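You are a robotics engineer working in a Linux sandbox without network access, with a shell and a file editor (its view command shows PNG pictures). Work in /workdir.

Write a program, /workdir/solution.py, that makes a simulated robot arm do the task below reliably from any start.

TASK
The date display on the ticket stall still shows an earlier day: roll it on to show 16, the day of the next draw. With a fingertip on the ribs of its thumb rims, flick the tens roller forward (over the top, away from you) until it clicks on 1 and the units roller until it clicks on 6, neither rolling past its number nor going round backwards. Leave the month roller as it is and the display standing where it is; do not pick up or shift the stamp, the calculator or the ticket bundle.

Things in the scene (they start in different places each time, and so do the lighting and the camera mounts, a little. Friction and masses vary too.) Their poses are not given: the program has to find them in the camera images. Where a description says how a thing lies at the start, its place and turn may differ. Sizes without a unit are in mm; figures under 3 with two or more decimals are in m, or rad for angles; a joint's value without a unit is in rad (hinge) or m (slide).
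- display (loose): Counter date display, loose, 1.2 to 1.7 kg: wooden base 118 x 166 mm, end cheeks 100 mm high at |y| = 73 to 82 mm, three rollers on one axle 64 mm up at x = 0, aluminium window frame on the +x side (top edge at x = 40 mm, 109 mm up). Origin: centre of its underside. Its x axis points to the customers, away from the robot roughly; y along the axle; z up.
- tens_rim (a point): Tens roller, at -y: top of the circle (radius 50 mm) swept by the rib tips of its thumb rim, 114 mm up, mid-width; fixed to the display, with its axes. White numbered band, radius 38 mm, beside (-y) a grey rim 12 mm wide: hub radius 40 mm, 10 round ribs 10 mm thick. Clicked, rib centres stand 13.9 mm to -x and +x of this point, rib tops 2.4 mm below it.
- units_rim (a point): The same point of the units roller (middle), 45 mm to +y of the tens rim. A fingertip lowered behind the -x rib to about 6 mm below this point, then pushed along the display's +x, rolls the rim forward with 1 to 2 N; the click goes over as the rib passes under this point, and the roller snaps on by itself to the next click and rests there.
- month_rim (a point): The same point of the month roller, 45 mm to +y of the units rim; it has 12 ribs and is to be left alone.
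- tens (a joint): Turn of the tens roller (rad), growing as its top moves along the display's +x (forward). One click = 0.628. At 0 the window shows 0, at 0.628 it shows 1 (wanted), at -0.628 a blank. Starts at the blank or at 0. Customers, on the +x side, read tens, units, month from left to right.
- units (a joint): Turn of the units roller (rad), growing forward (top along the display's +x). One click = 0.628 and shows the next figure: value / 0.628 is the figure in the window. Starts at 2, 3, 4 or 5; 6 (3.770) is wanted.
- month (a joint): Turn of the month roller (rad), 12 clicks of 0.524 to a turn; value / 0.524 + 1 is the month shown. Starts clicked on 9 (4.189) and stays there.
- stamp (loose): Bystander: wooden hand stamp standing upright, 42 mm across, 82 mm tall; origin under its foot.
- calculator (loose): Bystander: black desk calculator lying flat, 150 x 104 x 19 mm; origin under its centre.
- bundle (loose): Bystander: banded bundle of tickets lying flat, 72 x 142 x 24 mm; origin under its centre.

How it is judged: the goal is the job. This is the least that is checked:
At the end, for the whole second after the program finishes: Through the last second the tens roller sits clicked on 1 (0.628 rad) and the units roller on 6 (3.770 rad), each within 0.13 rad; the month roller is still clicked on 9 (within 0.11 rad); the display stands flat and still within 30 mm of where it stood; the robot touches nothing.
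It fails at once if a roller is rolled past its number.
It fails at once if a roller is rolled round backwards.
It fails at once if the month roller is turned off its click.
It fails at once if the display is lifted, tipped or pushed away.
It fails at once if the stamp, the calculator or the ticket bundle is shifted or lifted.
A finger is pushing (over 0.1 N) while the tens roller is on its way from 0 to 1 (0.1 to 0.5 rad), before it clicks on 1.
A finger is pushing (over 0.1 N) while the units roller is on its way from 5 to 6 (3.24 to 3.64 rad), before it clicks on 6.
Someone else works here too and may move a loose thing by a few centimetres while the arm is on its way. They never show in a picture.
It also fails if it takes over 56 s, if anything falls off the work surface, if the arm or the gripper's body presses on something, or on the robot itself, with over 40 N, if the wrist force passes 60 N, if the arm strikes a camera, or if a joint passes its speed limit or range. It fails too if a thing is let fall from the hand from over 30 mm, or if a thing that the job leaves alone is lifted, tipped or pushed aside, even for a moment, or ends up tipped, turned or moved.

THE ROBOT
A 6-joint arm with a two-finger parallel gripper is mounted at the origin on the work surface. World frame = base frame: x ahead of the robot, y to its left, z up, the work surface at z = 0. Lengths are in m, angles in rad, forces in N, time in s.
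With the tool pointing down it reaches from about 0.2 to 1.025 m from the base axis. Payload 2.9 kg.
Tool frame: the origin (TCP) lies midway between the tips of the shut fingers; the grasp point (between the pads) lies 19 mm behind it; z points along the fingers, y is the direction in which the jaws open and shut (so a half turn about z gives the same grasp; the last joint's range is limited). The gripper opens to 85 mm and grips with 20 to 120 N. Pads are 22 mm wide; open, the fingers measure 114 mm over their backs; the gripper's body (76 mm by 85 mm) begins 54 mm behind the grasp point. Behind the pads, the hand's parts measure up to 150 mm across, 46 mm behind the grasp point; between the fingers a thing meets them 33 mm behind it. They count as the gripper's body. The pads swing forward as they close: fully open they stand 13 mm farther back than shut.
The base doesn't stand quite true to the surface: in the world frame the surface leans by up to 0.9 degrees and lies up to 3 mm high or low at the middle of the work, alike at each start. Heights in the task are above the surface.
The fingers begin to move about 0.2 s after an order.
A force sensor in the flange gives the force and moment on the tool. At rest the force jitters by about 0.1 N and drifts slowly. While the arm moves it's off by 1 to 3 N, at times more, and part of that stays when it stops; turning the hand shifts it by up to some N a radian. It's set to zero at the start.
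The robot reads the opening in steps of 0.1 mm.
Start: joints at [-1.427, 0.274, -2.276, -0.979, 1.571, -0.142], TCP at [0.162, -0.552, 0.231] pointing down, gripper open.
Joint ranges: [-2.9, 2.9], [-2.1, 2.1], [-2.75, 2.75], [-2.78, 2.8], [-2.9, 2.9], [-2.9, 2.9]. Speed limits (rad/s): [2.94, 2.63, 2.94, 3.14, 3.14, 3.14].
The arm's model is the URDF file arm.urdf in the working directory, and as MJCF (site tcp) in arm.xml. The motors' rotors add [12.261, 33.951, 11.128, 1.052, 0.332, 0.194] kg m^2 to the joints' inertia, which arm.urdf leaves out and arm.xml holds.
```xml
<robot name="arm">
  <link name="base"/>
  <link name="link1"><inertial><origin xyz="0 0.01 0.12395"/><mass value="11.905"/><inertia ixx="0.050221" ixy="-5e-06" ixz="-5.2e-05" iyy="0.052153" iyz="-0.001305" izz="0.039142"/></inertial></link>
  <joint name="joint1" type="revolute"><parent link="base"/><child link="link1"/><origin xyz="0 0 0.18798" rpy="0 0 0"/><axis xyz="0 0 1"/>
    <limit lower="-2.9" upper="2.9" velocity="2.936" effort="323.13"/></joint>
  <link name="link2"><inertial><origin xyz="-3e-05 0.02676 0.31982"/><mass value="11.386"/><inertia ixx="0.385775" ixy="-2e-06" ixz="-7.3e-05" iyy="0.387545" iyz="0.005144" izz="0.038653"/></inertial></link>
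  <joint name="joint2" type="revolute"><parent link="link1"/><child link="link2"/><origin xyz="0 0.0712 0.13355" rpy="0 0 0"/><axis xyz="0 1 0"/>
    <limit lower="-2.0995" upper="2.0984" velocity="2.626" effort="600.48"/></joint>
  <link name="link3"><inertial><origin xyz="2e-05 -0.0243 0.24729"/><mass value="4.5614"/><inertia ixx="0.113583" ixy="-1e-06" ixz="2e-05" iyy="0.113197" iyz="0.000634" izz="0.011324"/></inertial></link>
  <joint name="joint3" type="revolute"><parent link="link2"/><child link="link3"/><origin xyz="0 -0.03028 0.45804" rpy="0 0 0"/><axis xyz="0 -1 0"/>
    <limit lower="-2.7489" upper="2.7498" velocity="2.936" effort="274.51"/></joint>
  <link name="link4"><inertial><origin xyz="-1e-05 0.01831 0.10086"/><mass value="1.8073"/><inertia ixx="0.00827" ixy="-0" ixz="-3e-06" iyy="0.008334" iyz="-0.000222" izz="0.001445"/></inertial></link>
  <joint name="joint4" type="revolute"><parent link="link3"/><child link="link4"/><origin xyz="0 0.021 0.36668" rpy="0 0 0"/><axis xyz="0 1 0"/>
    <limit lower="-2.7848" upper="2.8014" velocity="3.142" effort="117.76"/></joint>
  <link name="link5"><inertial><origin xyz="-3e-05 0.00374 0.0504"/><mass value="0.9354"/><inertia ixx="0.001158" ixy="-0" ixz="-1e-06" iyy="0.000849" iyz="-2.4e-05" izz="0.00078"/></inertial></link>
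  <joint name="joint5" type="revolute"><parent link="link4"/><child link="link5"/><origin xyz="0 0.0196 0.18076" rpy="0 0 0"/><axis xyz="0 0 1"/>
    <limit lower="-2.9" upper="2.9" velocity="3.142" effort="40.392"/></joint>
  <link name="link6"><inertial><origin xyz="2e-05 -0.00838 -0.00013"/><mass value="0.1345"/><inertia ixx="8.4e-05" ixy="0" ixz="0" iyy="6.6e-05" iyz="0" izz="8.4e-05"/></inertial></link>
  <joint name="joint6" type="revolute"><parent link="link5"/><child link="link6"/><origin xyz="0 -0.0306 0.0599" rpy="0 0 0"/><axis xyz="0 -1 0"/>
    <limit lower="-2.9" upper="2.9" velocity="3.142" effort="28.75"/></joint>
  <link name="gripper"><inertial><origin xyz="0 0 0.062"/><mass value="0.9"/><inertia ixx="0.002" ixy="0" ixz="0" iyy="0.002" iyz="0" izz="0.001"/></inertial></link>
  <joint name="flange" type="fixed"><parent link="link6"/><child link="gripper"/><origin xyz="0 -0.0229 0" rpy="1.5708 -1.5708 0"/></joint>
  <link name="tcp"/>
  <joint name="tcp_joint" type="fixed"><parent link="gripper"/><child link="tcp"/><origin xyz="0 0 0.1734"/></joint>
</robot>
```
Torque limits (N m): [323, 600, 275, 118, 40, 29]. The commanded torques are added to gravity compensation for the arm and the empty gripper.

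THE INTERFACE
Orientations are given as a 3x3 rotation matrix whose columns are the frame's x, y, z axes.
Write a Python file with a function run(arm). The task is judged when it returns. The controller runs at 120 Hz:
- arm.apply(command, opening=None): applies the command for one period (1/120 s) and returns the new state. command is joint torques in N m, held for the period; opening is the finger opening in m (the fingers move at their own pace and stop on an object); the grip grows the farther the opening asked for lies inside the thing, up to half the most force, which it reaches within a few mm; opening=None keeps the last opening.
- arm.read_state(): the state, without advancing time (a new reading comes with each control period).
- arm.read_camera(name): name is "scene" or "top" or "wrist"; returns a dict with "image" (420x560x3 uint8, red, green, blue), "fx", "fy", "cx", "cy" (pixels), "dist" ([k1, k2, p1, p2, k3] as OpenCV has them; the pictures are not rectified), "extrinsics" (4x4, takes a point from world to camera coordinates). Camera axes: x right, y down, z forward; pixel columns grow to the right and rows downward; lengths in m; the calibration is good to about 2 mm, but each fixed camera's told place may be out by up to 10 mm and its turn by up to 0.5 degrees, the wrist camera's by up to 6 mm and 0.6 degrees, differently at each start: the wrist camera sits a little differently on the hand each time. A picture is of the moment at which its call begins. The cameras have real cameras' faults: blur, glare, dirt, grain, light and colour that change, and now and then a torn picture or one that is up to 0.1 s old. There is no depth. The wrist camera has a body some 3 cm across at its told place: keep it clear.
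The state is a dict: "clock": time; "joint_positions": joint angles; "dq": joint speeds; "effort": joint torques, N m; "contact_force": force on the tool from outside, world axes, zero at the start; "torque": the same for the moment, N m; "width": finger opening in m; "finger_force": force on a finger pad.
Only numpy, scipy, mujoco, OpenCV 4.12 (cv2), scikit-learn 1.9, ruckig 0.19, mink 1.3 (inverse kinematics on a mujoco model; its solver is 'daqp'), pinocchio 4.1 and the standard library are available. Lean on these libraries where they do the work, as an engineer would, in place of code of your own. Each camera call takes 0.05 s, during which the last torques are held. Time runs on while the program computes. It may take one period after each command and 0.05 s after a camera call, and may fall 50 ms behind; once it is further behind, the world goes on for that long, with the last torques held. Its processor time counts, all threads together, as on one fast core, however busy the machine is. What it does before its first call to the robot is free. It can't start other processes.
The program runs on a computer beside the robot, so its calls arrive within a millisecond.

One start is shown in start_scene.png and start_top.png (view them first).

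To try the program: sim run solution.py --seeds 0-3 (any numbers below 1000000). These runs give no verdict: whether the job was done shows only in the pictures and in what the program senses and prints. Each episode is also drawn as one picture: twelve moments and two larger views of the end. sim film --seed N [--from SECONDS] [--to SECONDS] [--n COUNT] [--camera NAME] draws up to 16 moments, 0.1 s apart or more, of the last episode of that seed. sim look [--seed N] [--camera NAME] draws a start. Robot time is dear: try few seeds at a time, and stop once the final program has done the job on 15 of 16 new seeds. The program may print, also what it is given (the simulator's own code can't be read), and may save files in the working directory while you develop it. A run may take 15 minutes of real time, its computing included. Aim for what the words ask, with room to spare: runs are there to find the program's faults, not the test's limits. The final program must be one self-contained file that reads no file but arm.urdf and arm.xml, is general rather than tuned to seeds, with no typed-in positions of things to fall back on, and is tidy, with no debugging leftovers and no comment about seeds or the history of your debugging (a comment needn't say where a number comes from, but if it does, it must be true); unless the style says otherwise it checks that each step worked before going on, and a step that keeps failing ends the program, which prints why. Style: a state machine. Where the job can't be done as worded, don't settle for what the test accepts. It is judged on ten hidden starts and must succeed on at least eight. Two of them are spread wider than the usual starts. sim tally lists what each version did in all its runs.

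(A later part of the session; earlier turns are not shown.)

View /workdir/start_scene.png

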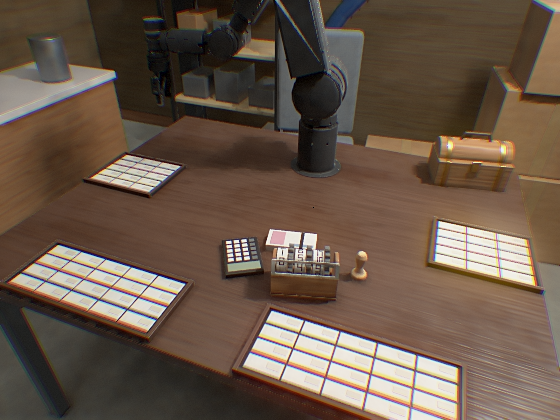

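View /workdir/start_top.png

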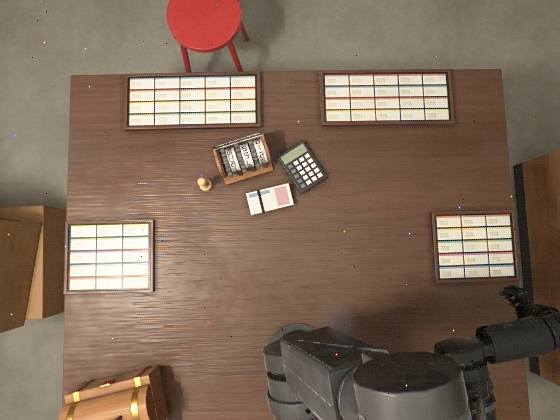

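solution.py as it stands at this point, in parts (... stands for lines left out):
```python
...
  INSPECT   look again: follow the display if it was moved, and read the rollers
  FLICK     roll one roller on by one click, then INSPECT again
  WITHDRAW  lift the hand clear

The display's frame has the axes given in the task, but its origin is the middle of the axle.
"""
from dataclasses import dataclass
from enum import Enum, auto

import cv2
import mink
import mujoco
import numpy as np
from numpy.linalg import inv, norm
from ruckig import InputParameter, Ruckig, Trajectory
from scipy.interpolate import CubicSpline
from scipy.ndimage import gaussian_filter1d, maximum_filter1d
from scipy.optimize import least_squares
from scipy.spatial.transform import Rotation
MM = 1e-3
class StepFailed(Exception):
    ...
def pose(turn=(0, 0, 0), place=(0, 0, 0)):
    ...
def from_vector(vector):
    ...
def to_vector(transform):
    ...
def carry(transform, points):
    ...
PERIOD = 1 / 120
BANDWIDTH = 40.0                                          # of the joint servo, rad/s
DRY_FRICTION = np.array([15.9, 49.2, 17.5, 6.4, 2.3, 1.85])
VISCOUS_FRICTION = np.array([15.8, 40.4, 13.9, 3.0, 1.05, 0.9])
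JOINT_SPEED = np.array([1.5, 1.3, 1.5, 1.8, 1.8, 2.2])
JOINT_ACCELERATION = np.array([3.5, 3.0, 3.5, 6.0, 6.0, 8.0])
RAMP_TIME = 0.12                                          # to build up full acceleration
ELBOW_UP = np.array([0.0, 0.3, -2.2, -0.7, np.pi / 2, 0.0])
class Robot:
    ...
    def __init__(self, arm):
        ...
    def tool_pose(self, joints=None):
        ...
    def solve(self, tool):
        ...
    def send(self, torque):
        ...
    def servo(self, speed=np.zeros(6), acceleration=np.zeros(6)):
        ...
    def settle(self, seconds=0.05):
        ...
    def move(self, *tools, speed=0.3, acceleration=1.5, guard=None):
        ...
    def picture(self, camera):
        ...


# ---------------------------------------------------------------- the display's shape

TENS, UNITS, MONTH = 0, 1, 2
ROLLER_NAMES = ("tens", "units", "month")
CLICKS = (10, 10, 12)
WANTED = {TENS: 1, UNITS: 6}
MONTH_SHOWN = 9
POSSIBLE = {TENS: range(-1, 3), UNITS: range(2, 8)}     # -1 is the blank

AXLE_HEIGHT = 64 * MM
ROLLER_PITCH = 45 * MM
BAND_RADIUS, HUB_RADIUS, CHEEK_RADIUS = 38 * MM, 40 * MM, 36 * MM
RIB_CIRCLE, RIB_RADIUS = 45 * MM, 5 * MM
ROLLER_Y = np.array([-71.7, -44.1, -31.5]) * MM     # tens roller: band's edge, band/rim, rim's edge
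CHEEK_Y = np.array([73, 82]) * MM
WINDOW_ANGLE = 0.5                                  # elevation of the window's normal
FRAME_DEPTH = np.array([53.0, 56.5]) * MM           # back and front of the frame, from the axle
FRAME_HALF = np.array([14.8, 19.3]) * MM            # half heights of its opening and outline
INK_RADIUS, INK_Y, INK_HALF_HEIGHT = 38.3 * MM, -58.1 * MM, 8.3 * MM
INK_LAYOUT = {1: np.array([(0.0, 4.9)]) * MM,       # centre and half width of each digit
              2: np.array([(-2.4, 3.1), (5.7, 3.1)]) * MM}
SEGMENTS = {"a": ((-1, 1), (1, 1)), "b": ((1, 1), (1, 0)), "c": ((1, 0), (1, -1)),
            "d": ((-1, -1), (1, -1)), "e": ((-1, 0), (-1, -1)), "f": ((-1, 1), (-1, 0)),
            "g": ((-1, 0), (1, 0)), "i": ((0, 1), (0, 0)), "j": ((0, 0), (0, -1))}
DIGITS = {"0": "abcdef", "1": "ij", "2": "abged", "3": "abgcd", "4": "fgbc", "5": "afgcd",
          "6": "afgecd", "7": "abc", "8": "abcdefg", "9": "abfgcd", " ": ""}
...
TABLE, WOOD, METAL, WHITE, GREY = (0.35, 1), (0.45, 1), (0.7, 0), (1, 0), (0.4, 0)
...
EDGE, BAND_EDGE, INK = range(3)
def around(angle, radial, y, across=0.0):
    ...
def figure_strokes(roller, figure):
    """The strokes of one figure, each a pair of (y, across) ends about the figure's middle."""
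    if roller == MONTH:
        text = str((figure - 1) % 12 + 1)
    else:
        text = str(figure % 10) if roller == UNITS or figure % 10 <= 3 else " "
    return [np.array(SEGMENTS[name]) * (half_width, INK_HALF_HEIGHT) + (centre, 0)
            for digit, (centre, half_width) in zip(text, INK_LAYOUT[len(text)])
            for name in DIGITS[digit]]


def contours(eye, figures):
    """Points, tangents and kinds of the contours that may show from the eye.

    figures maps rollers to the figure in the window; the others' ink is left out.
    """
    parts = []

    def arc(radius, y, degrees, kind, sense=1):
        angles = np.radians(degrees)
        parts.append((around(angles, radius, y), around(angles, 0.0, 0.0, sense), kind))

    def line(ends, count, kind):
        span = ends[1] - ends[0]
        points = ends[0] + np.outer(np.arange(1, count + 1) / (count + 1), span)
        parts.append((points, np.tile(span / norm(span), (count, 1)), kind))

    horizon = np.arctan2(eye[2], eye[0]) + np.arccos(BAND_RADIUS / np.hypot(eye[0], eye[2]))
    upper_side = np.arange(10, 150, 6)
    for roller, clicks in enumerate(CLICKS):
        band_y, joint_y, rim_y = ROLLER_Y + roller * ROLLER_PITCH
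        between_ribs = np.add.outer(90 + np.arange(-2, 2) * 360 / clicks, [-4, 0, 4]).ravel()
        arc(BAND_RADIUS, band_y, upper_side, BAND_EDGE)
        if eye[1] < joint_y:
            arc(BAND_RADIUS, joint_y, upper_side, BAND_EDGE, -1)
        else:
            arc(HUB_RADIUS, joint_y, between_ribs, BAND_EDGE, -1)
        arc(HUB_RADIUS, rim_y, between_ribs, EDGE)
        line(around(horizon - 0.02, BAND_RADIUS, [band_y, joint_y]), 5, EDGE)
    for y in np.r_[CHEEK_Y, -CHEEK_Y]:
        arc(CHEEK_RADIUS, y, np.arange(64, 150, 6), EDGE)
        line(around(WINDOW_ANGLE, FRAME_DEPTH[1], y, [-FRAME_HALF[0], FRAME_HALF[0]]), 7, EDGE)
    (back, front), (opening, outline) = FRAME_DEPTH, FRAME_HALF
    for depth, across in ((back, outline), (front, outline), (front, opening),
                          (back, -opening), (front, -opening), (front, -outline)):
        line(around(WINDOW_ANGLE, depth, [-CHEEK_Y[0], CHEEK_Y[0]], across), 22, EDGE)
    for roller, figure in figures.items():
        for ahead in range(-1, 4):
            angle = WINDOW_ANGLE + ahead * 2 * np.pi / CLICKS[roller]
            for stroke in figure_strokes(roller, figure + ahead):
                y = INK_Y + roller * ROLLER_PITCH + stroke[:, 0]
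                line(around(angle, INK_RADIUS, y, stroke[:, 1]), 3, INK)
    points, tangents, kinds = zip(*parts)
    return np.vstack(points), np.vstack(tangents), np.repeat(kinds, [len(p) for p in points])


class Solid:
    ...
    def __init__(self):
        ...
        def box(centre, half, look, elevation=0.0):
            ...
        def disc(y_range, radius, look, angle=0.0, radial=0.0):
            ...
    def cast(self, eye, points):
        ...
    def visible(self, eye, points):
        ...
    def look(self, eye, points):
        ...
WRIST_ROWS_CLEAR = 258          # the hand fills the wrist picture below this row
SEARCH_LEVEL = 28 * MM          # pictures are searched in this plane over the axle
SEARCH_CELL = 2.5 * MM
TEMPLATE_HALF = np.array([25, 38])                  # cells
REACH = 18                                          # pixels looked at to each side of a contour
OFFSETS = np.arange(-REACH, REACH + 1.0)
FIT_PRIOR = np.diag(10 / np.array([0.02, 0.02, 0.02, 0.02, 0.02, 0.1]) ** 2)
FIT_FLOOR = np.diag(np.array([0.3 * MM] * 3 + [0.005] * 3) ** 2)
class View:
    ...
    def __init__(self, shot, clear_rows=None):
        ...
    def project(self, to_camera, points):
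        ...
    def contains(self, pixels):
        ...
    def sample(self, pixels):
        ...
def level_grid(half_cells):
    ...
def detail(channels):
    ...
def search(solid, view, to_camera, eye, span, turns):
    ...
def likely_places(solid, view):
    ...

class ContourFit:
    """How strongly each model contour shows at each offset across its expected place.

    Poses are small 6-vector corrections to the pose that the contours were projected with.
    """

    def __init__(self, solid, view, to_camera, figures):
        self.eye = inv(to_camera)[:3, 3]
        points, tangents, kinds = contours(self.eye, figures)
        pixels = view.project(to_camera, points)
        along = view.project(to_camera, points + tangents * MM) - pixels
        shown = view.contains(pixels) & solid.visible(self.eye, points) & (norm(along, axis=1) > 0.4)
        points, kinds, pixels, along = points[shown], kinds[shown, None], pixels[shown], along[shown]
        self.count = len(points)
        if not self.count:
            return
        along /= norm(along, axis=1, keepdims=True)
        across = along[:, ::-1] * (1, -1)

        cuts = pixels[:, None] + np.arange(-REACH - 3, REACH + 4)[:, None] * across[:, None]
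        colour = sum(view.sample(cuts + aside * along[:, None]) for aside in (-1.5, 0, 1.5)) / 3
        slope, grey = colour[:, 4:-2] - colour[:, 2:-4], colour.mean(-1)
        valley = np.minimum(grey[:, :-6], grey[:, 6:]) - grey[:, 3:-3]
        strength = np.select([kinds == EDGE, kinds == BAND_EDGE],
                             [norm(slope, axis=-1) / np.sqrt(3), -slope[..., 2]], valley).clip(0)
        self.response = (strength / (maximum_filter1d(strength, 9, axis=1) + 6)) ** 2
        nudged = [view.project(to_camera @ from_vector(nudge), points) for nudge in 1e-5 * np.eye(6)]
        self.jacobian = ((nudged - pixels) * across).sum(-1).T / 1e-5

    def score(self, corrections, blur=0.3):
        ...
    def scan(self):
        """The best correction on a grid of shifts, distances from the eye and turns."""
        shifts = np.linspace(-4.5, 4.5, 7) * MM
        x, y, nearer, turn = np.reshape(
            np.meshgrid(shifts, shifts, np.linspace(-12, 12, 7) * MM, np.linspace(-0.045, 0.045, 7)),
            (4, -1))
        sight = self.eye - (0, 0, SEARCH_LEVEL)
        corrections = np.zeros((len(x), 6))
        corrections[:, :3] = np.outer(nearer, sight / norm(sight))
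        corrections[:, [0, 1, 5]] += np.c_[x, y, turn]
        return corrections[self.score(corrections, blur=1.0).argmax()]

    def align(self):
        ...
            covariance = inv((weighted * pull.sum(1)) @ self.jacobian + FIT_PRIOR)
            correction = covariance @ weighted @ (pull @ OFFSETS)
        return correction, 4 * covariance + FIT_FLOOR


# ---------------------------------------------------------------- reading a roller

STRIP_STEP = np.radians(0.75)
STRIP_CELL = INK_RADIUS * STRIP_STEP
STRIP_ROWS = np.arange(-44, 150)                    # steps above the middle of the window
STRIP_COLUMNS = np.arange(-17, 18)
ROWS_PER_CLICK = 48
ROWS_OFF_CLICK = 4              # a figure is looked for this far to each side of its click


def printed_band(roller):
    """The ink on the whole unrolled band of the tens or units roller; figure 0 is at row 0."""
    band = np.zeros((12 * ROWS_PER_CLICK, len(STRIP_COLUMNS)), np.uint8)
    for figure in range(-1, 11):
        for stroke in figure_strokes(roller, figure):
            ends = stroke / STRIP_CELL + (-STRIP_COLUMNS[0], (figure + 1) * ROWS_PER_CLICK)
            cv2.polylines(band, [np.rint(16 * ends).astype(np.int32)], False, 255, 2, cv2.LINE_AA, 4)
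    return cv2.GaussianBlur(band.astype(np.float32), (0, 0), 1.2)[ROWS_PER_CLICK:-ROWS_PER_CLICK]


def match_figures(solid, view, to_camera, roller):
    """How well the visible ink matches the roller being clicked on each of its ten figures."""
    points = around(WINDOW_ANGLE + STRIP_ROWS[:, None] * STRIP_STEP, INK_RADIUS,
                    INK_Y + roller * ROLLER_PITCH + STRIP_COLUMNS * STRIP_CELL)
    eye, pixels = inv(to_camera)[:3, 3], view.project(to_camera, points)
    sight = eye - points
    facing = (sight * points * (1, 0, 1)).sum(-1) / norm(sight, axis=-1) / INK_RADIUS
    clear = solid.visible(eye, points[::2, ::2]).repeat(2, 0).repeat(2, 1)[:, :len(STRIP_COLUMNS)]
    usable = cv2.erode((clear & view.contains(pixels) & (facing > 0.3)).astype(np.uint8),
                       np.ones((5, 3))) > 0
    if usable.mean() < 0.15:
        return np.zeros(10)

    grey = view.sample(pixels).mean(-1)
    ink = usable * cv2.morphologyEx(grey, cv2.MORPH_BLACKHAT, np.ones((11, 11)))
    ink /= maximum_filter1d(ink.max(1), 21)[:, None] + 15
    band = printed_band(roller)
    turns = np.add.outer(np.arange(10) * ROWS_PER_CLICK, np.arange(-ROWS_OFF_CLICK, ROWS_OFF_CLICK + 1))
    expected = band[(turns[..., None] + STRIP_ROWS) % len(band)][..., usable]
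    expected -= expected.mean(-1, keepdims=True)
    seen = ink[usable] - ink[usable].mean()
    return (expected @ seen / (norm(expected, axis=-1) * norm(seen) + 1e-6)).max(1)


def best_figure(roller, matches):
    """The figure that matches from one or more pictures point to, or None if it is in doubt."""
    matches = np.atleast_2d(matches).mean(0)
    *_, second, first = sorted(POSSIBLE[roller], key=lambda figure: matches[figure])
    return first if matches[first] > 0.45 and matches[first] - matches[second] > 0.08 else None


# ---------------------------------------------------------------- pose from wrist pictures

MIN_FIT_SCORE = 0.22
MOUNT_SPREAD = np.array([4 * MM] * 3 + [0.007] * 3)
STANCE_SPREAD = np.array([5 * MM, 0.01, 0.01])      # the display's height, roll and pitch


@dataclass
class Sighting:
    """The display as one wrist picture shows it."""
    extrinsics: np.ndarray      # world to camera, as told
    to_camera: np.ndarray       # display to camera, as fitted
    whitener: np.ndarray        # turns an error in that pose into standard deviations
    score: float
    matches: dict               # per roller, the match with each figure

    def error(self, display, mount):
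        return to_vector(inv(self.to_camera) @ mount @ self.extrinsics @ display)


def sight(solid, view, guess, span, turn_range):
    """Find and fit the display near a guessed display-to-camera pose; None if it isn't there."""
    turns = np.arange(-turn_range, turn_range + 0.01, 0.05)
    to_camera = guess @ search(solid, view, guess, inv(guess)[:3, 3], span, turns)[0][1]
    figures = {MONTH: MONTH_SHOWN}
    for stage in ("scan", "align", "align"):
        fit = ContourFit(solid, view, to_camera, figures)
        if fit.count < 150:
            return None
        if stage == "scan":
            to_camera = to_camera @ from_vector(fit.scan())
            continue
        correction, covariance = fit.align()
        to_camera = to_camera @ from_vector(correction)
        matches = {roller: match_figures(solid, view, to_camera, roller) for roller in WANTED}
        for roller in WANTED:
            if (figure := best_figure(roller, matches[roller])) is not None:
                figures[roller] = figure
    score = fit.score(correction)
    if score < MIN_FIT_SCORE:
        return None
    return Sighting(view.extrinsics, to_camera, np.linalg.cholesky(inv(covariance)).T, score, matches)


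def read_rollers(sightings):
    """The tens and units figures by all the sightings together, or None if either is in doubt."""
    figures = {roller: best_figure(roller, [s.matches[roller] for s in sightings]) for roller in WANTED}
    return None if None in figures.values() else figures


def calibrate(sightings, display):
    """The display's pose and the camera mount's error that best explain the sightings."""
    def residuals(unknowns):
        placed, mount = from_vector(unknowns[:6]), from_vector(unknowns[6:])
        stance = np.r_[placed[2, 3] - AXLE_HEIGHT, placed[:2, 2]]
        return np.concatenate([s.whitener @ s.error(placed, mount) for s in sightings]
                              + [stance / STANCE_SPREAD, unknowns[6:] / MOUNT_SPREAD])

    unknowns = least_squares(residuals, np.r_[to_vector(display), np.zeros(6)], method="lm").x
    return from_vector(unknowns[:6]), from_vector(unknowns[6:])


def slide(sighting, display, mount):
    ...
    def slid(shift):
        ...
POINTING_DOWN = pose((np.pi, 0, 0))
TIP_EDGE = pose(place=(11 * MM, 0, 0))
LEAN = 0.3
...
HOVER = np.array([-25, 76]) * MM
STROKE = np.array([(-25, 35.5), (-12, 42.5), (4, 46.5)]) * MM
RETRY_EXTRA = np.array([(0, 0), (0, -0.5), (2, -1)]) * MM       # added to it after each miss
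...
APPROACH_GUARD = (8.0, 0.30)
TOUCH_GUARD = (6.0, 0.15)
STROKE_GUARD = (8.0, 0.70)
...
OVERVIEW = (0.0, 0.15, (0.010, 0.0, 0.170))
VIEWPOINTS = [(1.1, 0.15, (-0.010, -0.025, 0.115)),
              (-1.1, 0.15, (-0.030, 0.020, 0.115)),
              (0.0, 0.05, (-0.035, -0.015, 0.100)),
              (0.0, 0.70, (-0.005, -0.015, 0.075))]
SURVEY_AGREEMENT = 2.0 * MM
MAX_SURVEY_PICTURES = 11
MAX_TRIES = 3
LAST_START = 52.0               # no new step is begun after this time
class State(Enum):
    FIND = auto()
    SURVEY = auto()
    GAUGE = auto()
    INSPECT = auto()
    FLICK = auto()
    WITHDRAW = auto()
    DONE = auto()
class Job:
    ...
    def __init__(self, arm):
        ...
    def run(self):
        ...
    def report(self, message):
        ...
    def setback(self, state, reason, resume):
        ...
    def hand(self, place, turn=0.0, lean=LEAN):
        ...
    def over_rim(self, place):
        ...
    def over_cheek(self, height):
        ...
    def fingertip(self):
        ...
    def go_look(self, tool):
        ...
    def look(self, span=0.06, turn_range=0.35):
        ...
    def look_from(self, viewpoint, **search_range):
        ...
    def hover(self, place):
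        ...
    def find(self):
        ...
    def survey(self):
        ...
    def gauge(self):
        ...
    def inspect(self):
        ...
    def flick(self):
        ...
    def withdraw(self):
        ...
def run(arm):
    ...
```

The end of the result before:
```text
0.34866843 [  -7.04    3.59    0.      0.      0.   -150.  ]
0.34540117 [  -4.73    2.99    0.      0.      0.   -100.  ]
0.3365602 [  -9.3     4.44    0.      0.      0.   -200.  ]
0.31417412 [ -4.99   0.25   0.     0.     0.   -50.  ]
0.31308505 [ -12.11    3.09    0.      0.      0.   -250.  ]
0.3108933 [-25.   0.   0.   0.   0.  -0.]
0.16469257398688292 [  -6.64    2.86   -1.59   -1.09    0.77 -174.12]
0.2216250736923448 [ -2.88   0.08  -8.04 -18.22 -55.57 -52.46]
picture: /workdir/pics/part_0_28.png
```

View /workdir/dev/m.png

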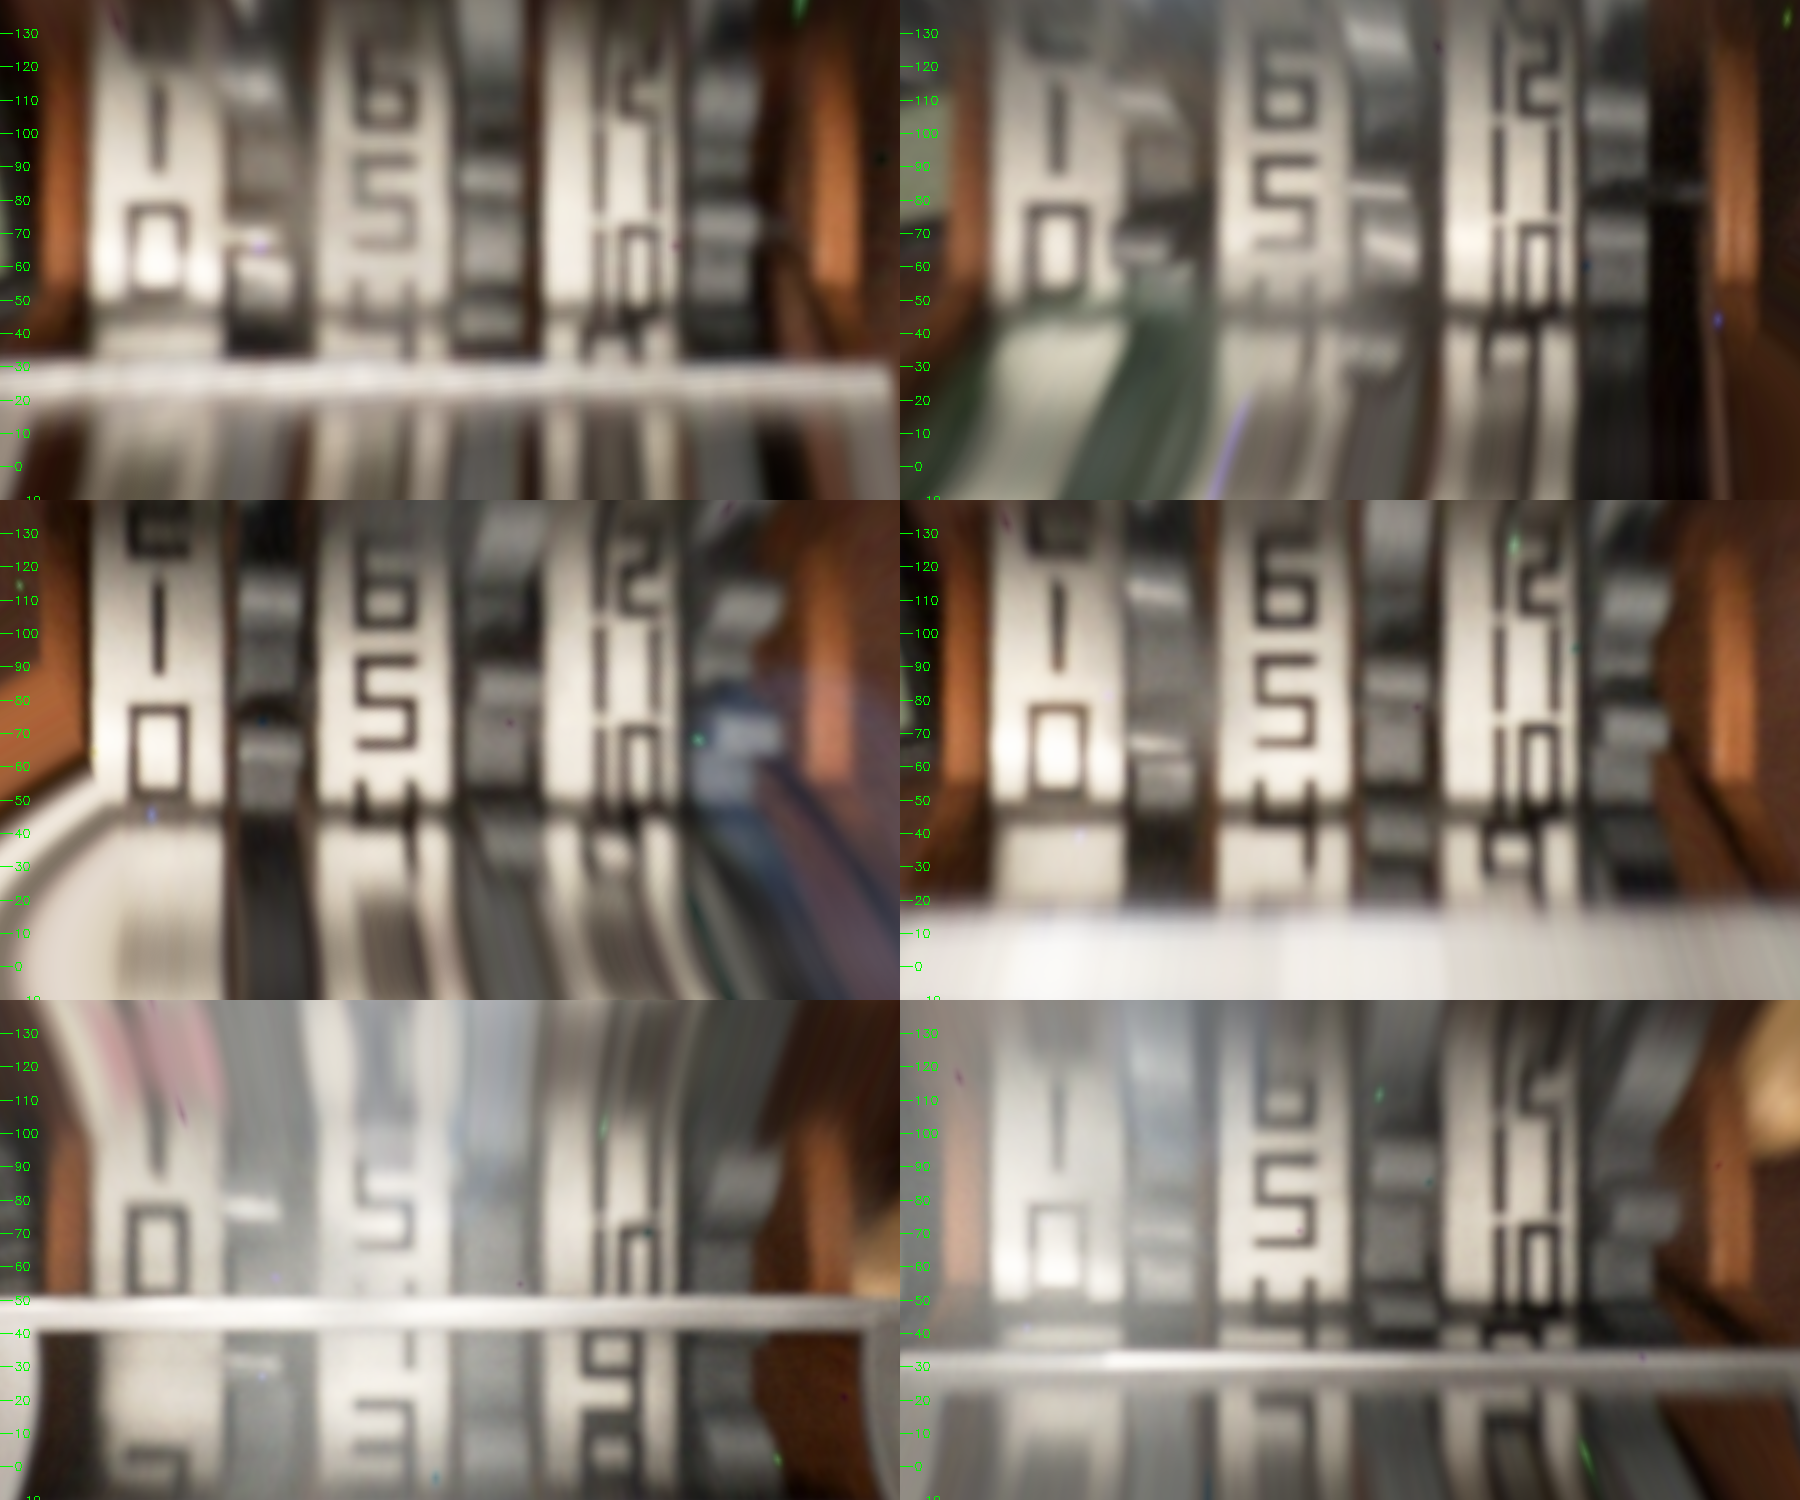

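```bash
cd /workdir; python3 - <<'E'
s=open('solution.py').read()
def rep(a,b):
    global s
    assert s.count(a)==1,a
    s=s.replace(a,b)
def between(a,b,new):
    global s
    i=s.index(a); j=s.index(b,i); s=s[:i]+new+s[j:]
rep("POSSIBLE = {TENS: range(-1, 3), UNITS: range(2, 8)}     # -1 is the blank\n","")
rep("WANTED = {TENS: 1, UNITS: 6}\n","WANTED = {TENS: 1, UNITS: 6}                # a roller's position is counted in clicks; -1 is the blank\n")
rep('''    if roller == MONTH:
        text = str((figure - 1) % 12 + 1)
    else:
        text = str(figure % 10) if roller == UNITS or figure % 10 <= 3 else " "
''','''    text = ("0123 "[figure % 5], str(figure % 10), str((figure - 1) % 12 + 1))[roller]
''')
rep('''def contours(eye, figures):''','def contours(eye, positions):')
rep("figures maps rollers to the figure in the window; the others' ink is left out.","Ink is included only for the rollers whose positions are given.")
rep('''    for roller, figure in figures.items():
        for ahead in range(-1, 4):
            angle = WINDOW_ANGLE + ahead * 2 * np.pi / CLICKS[roller]
            for stroke in figure_strokes(roller, figure + ahead):''','''    for roller, position in positions.items():
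        for figure in range(round(position) - 1, round(position) + 4):
            angle = WINDOW_ANGLE + (figure - position) * 2 * np.pi / CLICKS[roller]
            for stroke in figure_strokes(roller, figure):''')
rep("def __init__(self, solid, view, to_camera, figures):","def __init__(self, solid, view, to_camera, positions):")
rep("contours(self.eye, figures)","contours(self.eye, positions)")
rep('''        """The best correction on a grid of shifts, distances from the eye and turns."""''','''        """The best (score, correction) on a grid of shifts, distances from the eye and turns."""''')
rep("        return corrections[self.score(corrections, blur=1.0).argmax()]","""        scores = self.score(corrections, blur=1.0)
        return scores.max(), corrections[scores.argmax()]""")
between("STRIP_STEP =","# ---------------------------------------------------------------- pose from wrist",'''ROWS_PER_CLICK = 48
STRIP_STEP = 2 * np.pi / 10 / ROWS_PER_CLICK
STRIP_CELL = INK_RADIUS * STRIP_STEP
STRIP_ROWS = np.arange(-44, 150)                    # steps above the middle of the window
STRIP_COLUMNS = np.arange(-18, 19)
# The positions that a roller is looked for at. One can rest balanced between two clicks.
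POSITIONS = {TENS: np.arange(-1.75, 2.25, 1 / ROWS_PER_CLICK),
             UNITS: np.arange(1.25, 7.25, 1 / ROWS_PER_CLICK)}
MIN_MATCH, MIN_LEAD = 0.45, 0.08


@cache
def printed_strips(roller):
    """The ink that would lie on the strip at each of the roller's positions."""
    band = np.zeros((20 * ROWS_PER_CLICK, len(STRIP_COLUMNS)), np.uint8)
    zero_row = 5 * ROWS_PER_CLICK
    for figure in range(-4, 14):
        for stroke in figure_strokes(roller, figure):
            ends = stroke / STRIP_CELL + (-STRIP_COLUMNS[0], zero_row + figure * ROWS_PER_CLICK)
            cv2.polylines(band, [np.rint(16 * ends).astype(np.int32)], False, 255, 2, cv2.LINE_AA, 4)
    window_rows = zero_row + np.rint(POSITIONS[roller] * ROWS_PER_CLICK).astype(int)
    return cv2.GaussianBlur(band.astype(np.float32), (0, 0), 1.0)[window_rows[:, None] + STRIP_ROWS]


def match_ink(solid, view, to_camera, roller):
    """Unroll a roller's band and correlate its visible ink with that of each position."""
    points = around(WINDOW_ANGLE + STRIP_ROWS[:, None] * STRIP_STEP, INK_RADIUS,
                    INK_Y + roller * ROLLER_PITCH + STRIP_COLUMNS * STRIP_CELL)
    eye, pixels = inv(to_camera)[:3, 3], view.project(to_camera, points)
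    sight = eye - points
    facing = (sight * points * (1, 0, 1)).sum(-1) / norm(sight, axis=-1) / INK_RADIUS
    clear = solid.visible(eye, points[::2, ::2]).repeat(2, 0).repeat(2, 1)[:, :len(STRIP_COLUMNS)]
    usable = cv2.erode((clear & view.contains(pixels) & (facing > 0.3)).astype(np.uint8),
                       np.ones((5, 3))) > 0
    if usable.mean() < 0.15:
        return np.zeros(len(POSITIONS[roller]))

    ink = cv2.morphologyEx(view.sample(pixels).mean(-1), cv2.MORPH_BLACKHAT, np.ones((11, 11)))
    shadow = np.minimum(ink[:, 0], ink[:, -1])      # unlike ink, a shadow crosses the margins too
    ink = usable * (ink - shadow[:, None]).clip(0)
    ink /= maximum_filter1d(ink.max(1), 21)[:, None] + 8
    expected = printed_strips(roller)[:, usable]
    expected -= expected.mean(1, keepdims=True)
    seen = ink[usable] - ink[usable].mean()
    return expected @ seen / (norm(expected, axis=1) * norm(seen) + 1e-6)


def best_position(roller, matches):
    """The position that matches from one or more pictures point to, or None if it is in doubt."""
    matches = np.atleast_2d(matches).mean(0)
    position = POSITIONS[roller][matches.argmax()]
    rival = matches[abs(POSITIONS[roller] - position) > 0.2].max()
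    return position if matches.max() > max(MIN_MATCH, rival + MIN_LEAD) else None


''')
rep("from enum import Enum, auto\n","from enum import Enum, auto\nfrom functools import cache\n")
between("def sight(","def calibrate(",'''def sight(solid, view, guess, span, turn_range):
    """Find and fit the display near a guessed display-to-camera pose; None if it isn't there."""
    eye = inv(guess)[:3, 3]
    nearby = search(solid, view, guess, eye, 12 * MM, [0.0])
    wider = search(solid, view, guess, eye, span, np.arange(-turn_range, turn_range + 0.01, 0.07))
    positions = {MONTH: MONTH_SHOWN}
    scans = []
    for start in [guess] + [guess @ offset for _, offset in nearby + wider[:3]]:
        fit = ContourFit(solid, view, start, positions)
        if fit.count >= MIN_CONTOURS:
            score, correction = fit.scan()
            scans.append((score, start @ from_vector(correction)))
    if not scans:
        return None
    _, to_camera = max(scans, key=lambda scan: scan[0])
    for _ in range(2):
        fit = ContourFit(solid, view, to_camera, positions)
        if fit.count < MIN_CONTOURS:
            return None
        correction, covariance = fit.align()
        to_camera = to_camera @ from_vector(correction)
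        matches = {roller: match_ink(solid, view, to_camera, roller) for roller in WANTED}
        for roller in WANTED:
            if (position := best_position(roller, matches[roller])) is not None:
                positions[roller] = position
    score = fit.score(correction)
    if score < MIN_FIT_SCORE:
        return None
    return Sighting(view.extrinsics, to_camera, np.linalg.cholesky(inv(covariance)).T, score, matches)


def read_rollers(sightings):
    """The tens and units positions by all the sightings together, or None if either is in doubt."""
    positions = [best_position(roller, [s.matches[roller] for s in sightings]) for roller in WANTED]
    return None if None in positions else np.array(positions)


''')
rep("MIN_FIT_SCORE = 0.22\n","MIN_CONTOURS = 150\nMIN_FIT_SCORE = 0.22\n")
rep("# per roller, the match with each figure","# per roller, the ink's match with each position")
open('solution.py','w').write(s)
E
cat > dev/bench.py <<'E'
import sys,pickle,glob,time; sys.path[:0]=['.','dev']
import solution
from solution import *
from multiprocessing import Pool
cv2.setNumThreads(1)
np.set_printoptions(precision=2,suppress=True,linewidth=200)
S=Solid(); solution.MIN_FIT_SCORE=0
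def one(f):
    L=pickle.load(open(f,'rb')); W=[c for c in L['shots'] if c['wrist']]; rng=np.random.default_rng(0); out=[]
    if '002_' in f:
        W=W[:6]; L['display'],L['mount']=calibrate([Sighting(**c['sight']) for c in W[:4]],L['display'])
    if '003_' in f: W=W[:9]
    for i,c in enumerate(W):
        v=View(c,258); T=L['mount']@v.extrinsics@L['display']; t=time.time()
        s=sight(S,v,T,.06,.35); t=time.time()-t; txt=f'{f[9:12]} {i:2d} {s.score:.2f} err {norm(to_vector(inv(T)@s.to_camera)[:3])*1e3:.1f} t {t:.2f}'
        for r in (0,1):
            m=s.matches[r]; p=POSITIONS[r][m.argmax()]; txt+=f' | {p:5.2f} {m.max():.2f} lead {m.max()-m[abs(POSITIONS[r]-p)>.2].max():.2f}'
        if 'p' in sys.argv[1]:
          for name,a,b in(('near',.008,.02),('near',.008,.02),('far',.035,.2),('far',.035,.2),('neg',0,0),('neg',0,0)):
            u=rng.uniform(-1,1,4); d=pose((0,0,u[3]*b),(u[0]*a,u[1]*a,u[2]*.005))
            if name=='neg': d=pose((0,0,u[3]),(-.12,u[1]*.05,0) if u[0]>0 else (u[1]*.04,-.14,0))
            z=sight(S,v,T@d,.06,.35)
            if z is None: txt+=f' {name}:none'; continue
            e=norm(to_vector(inv(s.to_camera)@z.to_camera)[:3])*1e3
            txt+=' ok' if e<1 else f' {name}:{z.score:.2f}/{e:.0f}mm'
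        out.append(txt)
    return out
if __name__=='__main__':
    fs=sorted(sum([glob.glob(f'dev/runs/{a}*') for a in sys.argv[2:]],[]))
    for o in Pool(4).map(one,fs): print('\n'.join(o))
E
OMP_NUM_THREADS=1 python3 dev/bench.py p 00
```

```text
000  0 0.37 err 1.2 t 0.34 |  0.10 0.50 lead 0.15 |  4.06 0.41 lead 0.02 ok ok ok ok neg:0.13/91mm neg:0.18/102mm
000  1 0.45 err 0.6 t 0.22 |  0.02 0.66 lead 0.29 |  4.02 0.74 lead 0.21 ok ok ok ok neg:0.11/106mm neg:0.22/81mm
000  2 0.43 err 0.5 t 0.22 | -0.00 0.82 lead 0.38 |  4.02 0.78 lead 0.25 ok ok ok ok neg:0.08/142mm neg:0.10/150mm
000  3 0.43 err 0.4 t 0.21 |  0.02 0.76 lead 0.40 |  4.02 0.77 lead 0.27 ok ok ok ok neg:0.14/157mm neg:0.15/160mm
000  4 0.27 err 0.5 t 0.23 |  0.02 0.67 lead 0.31 |  4.02 0.67 lead 0.10 ok ok ok ok neg:0.12/47mm neg:0.09/39mm
000  5 0.40 err 0.5 t 0.22 |  0.02 0.71 lead 0.40 |  4.02 0.75 lead 0.15 ok ok ok ok neg:0.12/52mm neg:0.12/49mm
000  6 0.41 err 0.4 t 0.23 |  1.02 0.79 lead 0.18 |  4.02 0.76 lead 0.15 ok ok ok ok neg:0.16/123mm neg:0.12/42mm
000  7 0.41 err 0.2 t 0.22 |  1.02 0.78 lead 0.23 |  5.02 0.73 lead 0.15 ok ok ok ok neg:0.14/74mm neg:0.13/73mm
000  8 0.42 err 0.1 t 0.24 |  1.02 0.78 lead 0.23 |  6.02 0.72 lead 0.15 ok ok ok ok neg:0.24/89mm neg:0.25/89mm
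001  0 0.40 err 0.7 t 0.31 | -0.96 0.74 lead 0.40 |  3.04 0.69 lead 0.08 ok ok ok ok neg:0.10/88mm neg:0.16/189mm
001  1 0.48 err 0.6 t 0.26 | -0.98 0.77 lead 0.39 |  3.02 0.82 lead 0.09 ok ok ok ok neg:0.13/118mm neg:0.27/91mm
001  2 0.46 err 0.7 t 0.27 | -1.00 0.84 lead 0.44 |  3.02 0.83 lead 0.07 ok ok ok ok neg:0.15/82mm neg:0.06/135mm
001  3 0.48 err 0.5 t 0.29 | -1.00 0.75 lead 0.40 |  3.02 0.83 lead 0.08 ok ok ok ok neg:0.15/199mm neg:0.15/196mm
001  4 0.34 err 0.5 t 0.22 | -0.96 0.79 lead 0.31 |  3.02 0.82 lead 0.16 ok ok ok ok neg:0.15/49mm neg:0.12/70mm
001  5 0.43 err 0.5 t 0.24 | -0.98 0.77 lead 0.41 |  3.00 0.80 lead 0.13 ok ok ok ok neg:0.13/68mm neg:0.14/72mm
001  6 0.44 err 0.5 t 0.18 | -0.00 0.76 lead 0.39 |  3.00 0.78 lead 0.11 ok ok ok ok neg:0.12/183mm neg:0.14/58mm
001  7 0.45 err 0.5 t 0.20 |  1.00 0.86 lead 0.26 |  3.00 0.80 lead 0.12 ok ok ok ok neg:0.17/37mm neg:0.15/50mm
001  8 0.44 err 0.2 t 0.22 |  1.00 0.86 lead 0.29 |  4.00 0.88 lead 0.21 ok ok ok ok neg:0.20/102mm neg:0.20/102mm
001  9 0.42 err 0.2 t 0.21 |  1.00 0.85 lead 0.29 |  5.00 0.83 lead 0.18 ok ok ok ok neg:0.13/55mm neg:0.14/162mm
001 10 0.43 err 0.2 t 0.25 |  1.00 0.86 lead 0.29 |  6.00 0.81 lead 0.18 ok ok ok ok neg:0.13/53mm neg:0.12/52mm
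002  0 0.43 err 0.4 t 0.29 | -0.96 0.67 lead 0.26 |  2.04 0.71 lead 0.15 ok ok ok ok neg:0.14/95mm neg:0.17/103mm
002  1 0.46 err 0.1 t 0.17 | -0.98 0.71 lead 0.24 |  2.02 0.73 lead 0.18 ok ok ok ok neg:0.15/100mm neg:0.16/81mm
002  2 0.52 err 0.6 t 0.21 | -1.00 0.85 lead 0.39 |  2.00 0.76 lead 0.10 ok ok ok ok neg:0.16/56mm neg:0.08/121mm
002  3 0.50 err 0.3 t 0.19 | -0.98 0.75 lead 0.34 |  2.02 0.77 lead 0.16 ok ok ok ok neg:0.13/135mm neg:0.14/134mm
002  4 0.34 err 1.1 t 0.18 | -0.96 0.80 lead 0.30 |  2.00 0.81 lead 0.31 ok ok ok ok neg:0.14/52mm neg:0.12/66mm
002  5 0.34 err 1.1 t 0.18 | -0.96 0.80 lead 0.30 |  2.00 0.81 lead 0.31 ok ok ok ok neg:0.14/52mm neg:0.13/45mm
003  0 0.40 err 1.0 t 0.27 | -1.02 0.66 lead 0.31 |  3.60 0.77 lead 0.19 ok ok ok ok neg:0.14/101mm neg:0.16/139mm
003  1 0.44 err 0.1 t 0.24 | -1.02 0.71 lead 0.30 |  3.58 0.80 lead 0.16 ok ok ok ok neg:0.11/111mm neg:0.13/147mm
003  2 0.42 err 0.6 t 0.18 | -1.02 0.80 lead 0.31 |  3.58 0.85 lead 0.21 ok ok ok ok neg:0.15/57mm neg:0.09/134mm
003  3 0.46 err 0.4 t 0.20 | -1.04 0.73 lead 0.29 |  3.58 0.84 lead 0.19 ok ok ok ok neg:0.13/169mm neg:0.10/159mm
003  4 0.34 err 0.3 t 0.17 | -0.96 0.81 lead 0.36 |  3.62 0.78 lead 0.15 ok ok ok ok neg:0.10/91mm neg:0.09/96mm
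003  5 0.29 err 0.4 t 0.20 | -1.02 0.77 lead 0.33 |  3.58 0.74 lead 0.11 ok ok ok ok neg:0.11/62mm neg:0.11/59mm
003  6 0.37 err 0.1 t 0.23 | -1.02 0.68 lead 0.26 |  3.58 0.76 lead 0.15 ok ok ok ok neg:0.11/114mm neg:0.10/54mm
003  7 0.36 err 0.4 t 0.20 | -1.04 0.70 lead 0.26 |  3.58 0.81 lead 0.20 ok ok ok ok neg:0.09/45mm neg:0.09/62mm
003  8 0.35 err 0.4 t 0.18 | -0.96 0.82 lead 0.34 |  3.60 0.76 lead 0.16 ok ok ok ok neg:0.12/141mm neg:0.11/130mm
004  0 0.44 err 0.9 t 0.23 |  0.04 0.67 lead 0.29 |  3.04 0.71 lead 0.10 ok ok ok ok neg:0.18/97mm neg:0.21/194mm
004  1 0.50 err 0.5 t 0.24 | -0.00 0.75 lead 0.29 |  3.00 0.79 lead 0.07 ok ok ok ok neg:0.18/115mm neg:0.28/94mm
004  2 0.47 err 1.0 t 0.27 | -0.02 0.81 lead 0.34 |  3.00 0.82 lead 0.06 ok ok ok ok neg:0.19/89mm neg:0.12/96mm
004  3 0.48 err 0.4 t 0.25 | -0.02 0.81 lead 0.39 |  2.98 0.87 lead 0.13 ok ok ok ok neg:0.16/174mm neg:0.16/171mm
004  4 0.37 err 0.3 t 0.23 |  0.02 0.76 lead 0.36 |  3.02 0.85 lead 0.15 ok ok ok ok neg:0.14/77mm neg:0.15/43mm
004  5 0.40 err 1.3 t 0.33 | -0.02 0.77 lead 0.37 |  3.00 0.78 lead 0.11 ok ok ok ok neg:0.19/51mm neg:0.16/39mm
004  6 0.45 err 0.7 t 0.22 | -0.00 0.77 lead 0.36 |  3.00 0.76 lead 0.11 ok ok ok ok neg:0.15/148mm neg:0.17/46mm
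004  7 0.46 err 0.6 t 0.22 |  1.00 0.84 lead 0.24 |  3.00 0.78 lead 0.12 ok ok ok ok neg:0.16/44mm neg:0.18/79mm
004  8 0.47 err 0.1 t 0.25 |  1.00 0.86 lead 0.26 |  4.00 0.87 lead 0.19 ok ok ok ok neg:0.20/85mm neg:0.19/84mm
004  9 0.44 err 0.3 t 0.23 |  1.00 0.87 lead 0.28 |  5.02 0.85 lead 0.15 ok ok ok ok neg:0.17/54mm neg:0.16/151mm
004 10 0.46 err 0.1 t 0.24 |  1.00 0.87 lead 0.27 |  6.00 0.80 lead 0.18 ok ok ok ok neg:0.19/80mm neg:0.15/53mm
005  0 0.37 err 1.1 t 0.22 |  0.06 0.66 lead 0.31 |  5.08 0.76 lead 0.09 ok ok ok ok neg:0.10/88mm neg:0.12/145mm
005  1 0.48 err 0.4 t 0.18 |  0.02 0.76 lead 0.32 |  5.02 0.80 lead 0.13 ok ok ok ok neg:0.11/115mm neg:0.17/158mm
005  2 0.43 err 0.9 t 0.24 | -0.00 0.83 lead 0.32 |  5.02 0.81 lead 0.14 ok ok ok ok neg:0.05/134mm neg:0.05/142mm
005  3 0.45 err 0.4 t 0.24 | -0.00 0.77 lead 0.31 |  5.02 0.86 lead 0.14 ok ok ok ok neg:0.12/180mm neg:0.10/172mm
005  4 0.26 err 0.5 t 0.22 | -0.00 0.79 lead 0.37 |  5.02 0.92 lead 0.39 ok ok ok ok neg:0.10/112mm neg:0.09/80mm
005  5 0.31 err 0.9 t 0.24 | -0.00 0.80 lead 0.39 |  5.02 0.77 lead 0.26 ok ok ok ok neg:0.15/47mm neg:0.15/48mm
005  6 0.37 err 0.6 t 0.23 | -0.00 0.74 lead 0.38 |  5.02 0.82 lead 0.16 ok ok ok ok neg:0.10/165mm neg:0.16/63mm
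005  7 0.38 err 0.6 t 0.18 |  1.02 0.81 lead 0.28 |  5.02 0.83 lead 0.17 ok ok ok ok neg:0.15/81mm neg:0.14/53mm
005  8 0.38 err 0.3 t 0.25 |  1.02 0.82 lead 0.30 |  6.02 0.78 lead 0.18 ok ok ok ok neg:0.18/92mm neg:0.16/91mm
```

```bash
cd /workdir; cat > dev/tune.py <<'E'
import sys,pickle,glob,time,itertools,os; sys.path[:0]=['.','dev']
import solution
from solution import *
from multiprocessing import Pool
cv2.setNumThreads(1)
S=Solid(); solution.MIN_FIT_SCORE=0
data=[]
if os.path.exists('dev/strips.pkl'): data=pickle.load(open('dev/strips.pkl','rb'))
else:
  for f in sorted(glob.glob('dev/runs/*')):
    L=pickle.load(open(f,'rb')); W=[c for c in L['shots'] if c['wrist']]
    if '002_' in f: W=W[:5]; L['display'],L['mount']=calibrate([Sighting(**c['sight']) for c in W[:4]],L['display'])
    if '003_' in f: W=W[:9]
    for c in W[1:]:
        v=View(c,258); s=sight(S,v,L['mount']@v.extrinsics@L['display'],.06,.35); T=s.to_camera
        for r in (0,1):
            points=around(WINDOW_ANGLE+STRIP_ROWS[:,None]*STRIP_STEP,INK_RADIUS,INK_Y+r*ROLLER_PITCH+STRIP_COLUMNS*STRIP_CELL)
            eye,px=inv(T)[:3,3],v.project(T,points); si=eye-points
            data.append((r,POSITIONS[r][s.matches[r].argmax()],v.sample(px).mean(-1),S.visible(eye,points)&v.contains(px),(si*points*(1,0,1)).sum(-1)/norm(si,axis=-1)/INK_RADIUS))
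  pickle.dump(data,open('dev/strips.pkl','wb'))
def strips(roller,th,bl):
    band=np.zeros((960,37),np.uint8)
    for figure in range(-4,14):
        for stroke in figure_strokes(roller,figure):
            ends=stroke/STRIP_CELL+(18,240+figure*48); cv2.polylines(band,[np.rint(16*ends).astype(np.int32)],False,255,th,cv2.LINE_AA,4)
    return cv2.GaussianBlur(band.astype(np.float32),(0,0),bl)[(240+np.rint(POSITIONS[roller]*48).astype(int))[:,None]+STRIP_ROWS]
def ev(a):
    th,bl,k,win,fl,fac,mode=a; P=[strips(r,th,bl) for r in(0,1)]; out=[]
    for r,p,g,cl,fa in data:
        us=cv2.erode((cl&(fa>fac)).astype(np.uint8),np.ones((5,3)))>0
        ink=cv2.morphologyEx(g,cv2.MORPH_BLACKHAT,np.ones((k,k))); ink=us*(ink-np.minimum(ink[:,0],ink[:,-1])[:,None]).clip(0)
        ink/=maximum_filter1d(ink.max(1),win)[:,None]+fl
        E=P[r]
        if mode==1:
            n=us.sum(0)+1e-6; ink=ink-(ink*us).sum(0)/n; E=E-((E*us).sum(1)/n)[:,None]
        if mode==2:
            ink=ink-ink.mean(1,keepdims=True); E=E-E.mean(2,keepdims=True)
        if mode==3:
            ink=ink-.5*ink.mean(1,keepdims=True); E=E-.5*E.mean(2,keepdims=True); n=us.sum(0)+1e-6; ink=ink-(ink*us).sum(0)/n; E=E-((E*us).sum(1)/n)[:,None]
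        E=E[:,us]; E=E-E.mean(1,keepdims=True); s=ink[us]-ink[us].mean(); m=E@s/(norm(E,axis=1)*norm(s)+1e-6)
        near=abs(POSITIONS[r]-p)<=.2; out.append((r,m[near].max(),m[near].max()-m[~near].max()))
    o=np.array(out); u=o[o[:,0]==1]; t=o[o[:,0]==0]
    return a,np.round([u[:,2].min(),np.percentile(u[:,2],15),np.median(u[:,2]),t[:,2].min(),o[:,1].min(),np.median(o[:,1])],3)
if __name__=='__main__':
    R=Pool(4).map(ev,list(itertools.product((2,3),(1.,),(9,13),(9,21),(8,),(.3,.5),(0,1,2,3))))
    for r in sorted(R,key=lambda r:-r[1][0]-r[1][1])[:25]: print(r)
    print([r for r in R if r[0][-1]==0][:8])
E
OMP_NUM_THREADS=1 python3 dev/tune.py
```

```text
((3, 1.0, 13, 9, 8, 0.5, 3), array([0.185, 0.236, 0.286, 0.278, 0.668, 0.845]))
((3, 1.0, 13, 21, 8, 0.5, 3), array([0.182, 0.233, 0.279, 0.27 , 0.636, 0.844]))
((2, 1.0, 13, 9, 8, 0.5, 3), array([0.196, 0.217, 0.277, 0.267, 0.686, 0.807]))
((2, 1.0, 9, 9, 8, 0.5, 3), array([0.188, 0.22 , 0.272, 0.274, 0.695, 0.83 ]))
((2, 1.0, 13, 21, 8, 0.5, 3), array([0.187, 0.217, 0.265, 0.261, 0.658, 0.805]))
((3, 1.0, 9, 9, 8, 0.5, 3), array([0.174, 0.225, 0.278, 0.279, 0.684, 0.845]))
((3, 1.0, 9, 21, 8, 0.5, 3), array([0.173, 0.222, 0.275, 0.27 , 0.645, 0.844]))
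((2, 1.0, 9, 21, 8, 0.5, 3), array([0.174, 0.216, 0.265, 0.264, 0.677, 0.826]))
((3, 1.0, 13, 9, 8, 0.3, 3), array([0.171, 0.205, 0.282, 0.285, 0.645, 0.79 ]))
((3, 1.0, 13, 21, 8, 0.3, 3), array([0.167, 0.197, 0.283, 0.288, 0.625, 0.789]))
((3, 1.0, 9, 9, 8, 0.3, 3), array([0.162, 0.196, 0.267, 0.286, 0.643, 0.789]))
((3, 1.0, 9, 21, 8, 0.3, 3), array([0.162, 0.19 , 0.262, 0.283, 0.625, 0.79 ]))
((3, 1.0, 13, 9, 8, 0.5, 1), array([0.155, 0.197, 0.249, 0.257, 0.632, 0.853]))
((3, 1.0, 9, 9, 8, 0.5, 1), array([0.16 , 0.19 , 0.247, 0.26 , 0.64 , 0.857]))
((2, 1.0, 13, 9, 8, 0.3, 3), array([0.149, 0.187, 0.266, 0.269, 0.64 , 0.762]))
((2, 1.0, 9, 9, 8, 0.3, 3), array([0.146, 0.186, 0.259, 0.279, 0.647, 0.777]))
((3, 1.0, 13, 21, 8, 0.5, 1), array([0.146, 0.185, 0.238, 0.229, 0.624, 0.847]))
((3, 1.0, 9, 21, 8, 0.5, 1), array([0.151, 0.177, 0.239, 0.241, 0.635, 0.853]))
((2, 1.0, 9, 9, 8, 0.5, 1), array([0.141, 0.186, 0.238, 0.257, 0.635, 0.836]))
((2, 1.0, 13, 21, 8, 0.3, 3), array([0.143, 0.183, 0.259, 0.274, 0.631, 0.76 ]))
((2, 1.0, 13, 9, 8, 0.5, 1), array([0.136, 0.186, 0.231, 0.251, 0.62 , 0.818]))
((2, 1.0, 9, 21, 8, 0.3, 3), array([0.137, 0.178, 0.256, 0.278, 0.64 , 0.777]))
((2, 1.0, 13, 21, 8, 0.5, 1), array([0.129, 0.18 , 0.223, 0.237, 0.612, 0.81 ]))
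((2, 1.0, 9, 21, 8, 0.5, 1), array([0.133, 0.175, 0.231, 0.243, 0.631, 0.834]))
((3, 1.0, 13, 9, 8, 0.3, 1), array([0.127, 0.173, 0.25 , 0.21 , 0.578, 0.785]))
[((2, 1.0, 9, 9, 8, 0.3, 0), array([0.065, 0.108, 0.161, 0.202, 0.678, 0.803])), ((2, 1.0, 9, 9, 8, 0.5, 0), array([0.117, 0.137, 0.17 , 0.222, 0.729, 0.856])), ((2, 1.0, 9, 21, 8, 0.3, 0), array([0.061, 0.107, 0.155, 0.187, 0.675, 0.804])), ((2, 1.0, 9, 21, 8, 0.5, 0), array([0.103, 0.129, 0.167, 0.204, 0.724, 0.851])), ((2, 1.0, 13, 9, 8, 0.3, 0), array([0.069, 0.103, 0.162, 0.197, 0.635, 0.782])), ((2, 1.0, 13, 9, 8, 0.5, 0), array([0.114, 0.141, 0.17 , 0.217, 0.699, 0.837])), ((2, 1.0, 13, 21, 8, 0.3, 0), array([0.062, 0.102, 0.159, 0.182, 0.644, 0.785])), ((2, 1.0, 13, 21, 8, 0.5, 0), array([0.112, 0.131, 0.167, 0.196, 0.694, 0.834]))]
```

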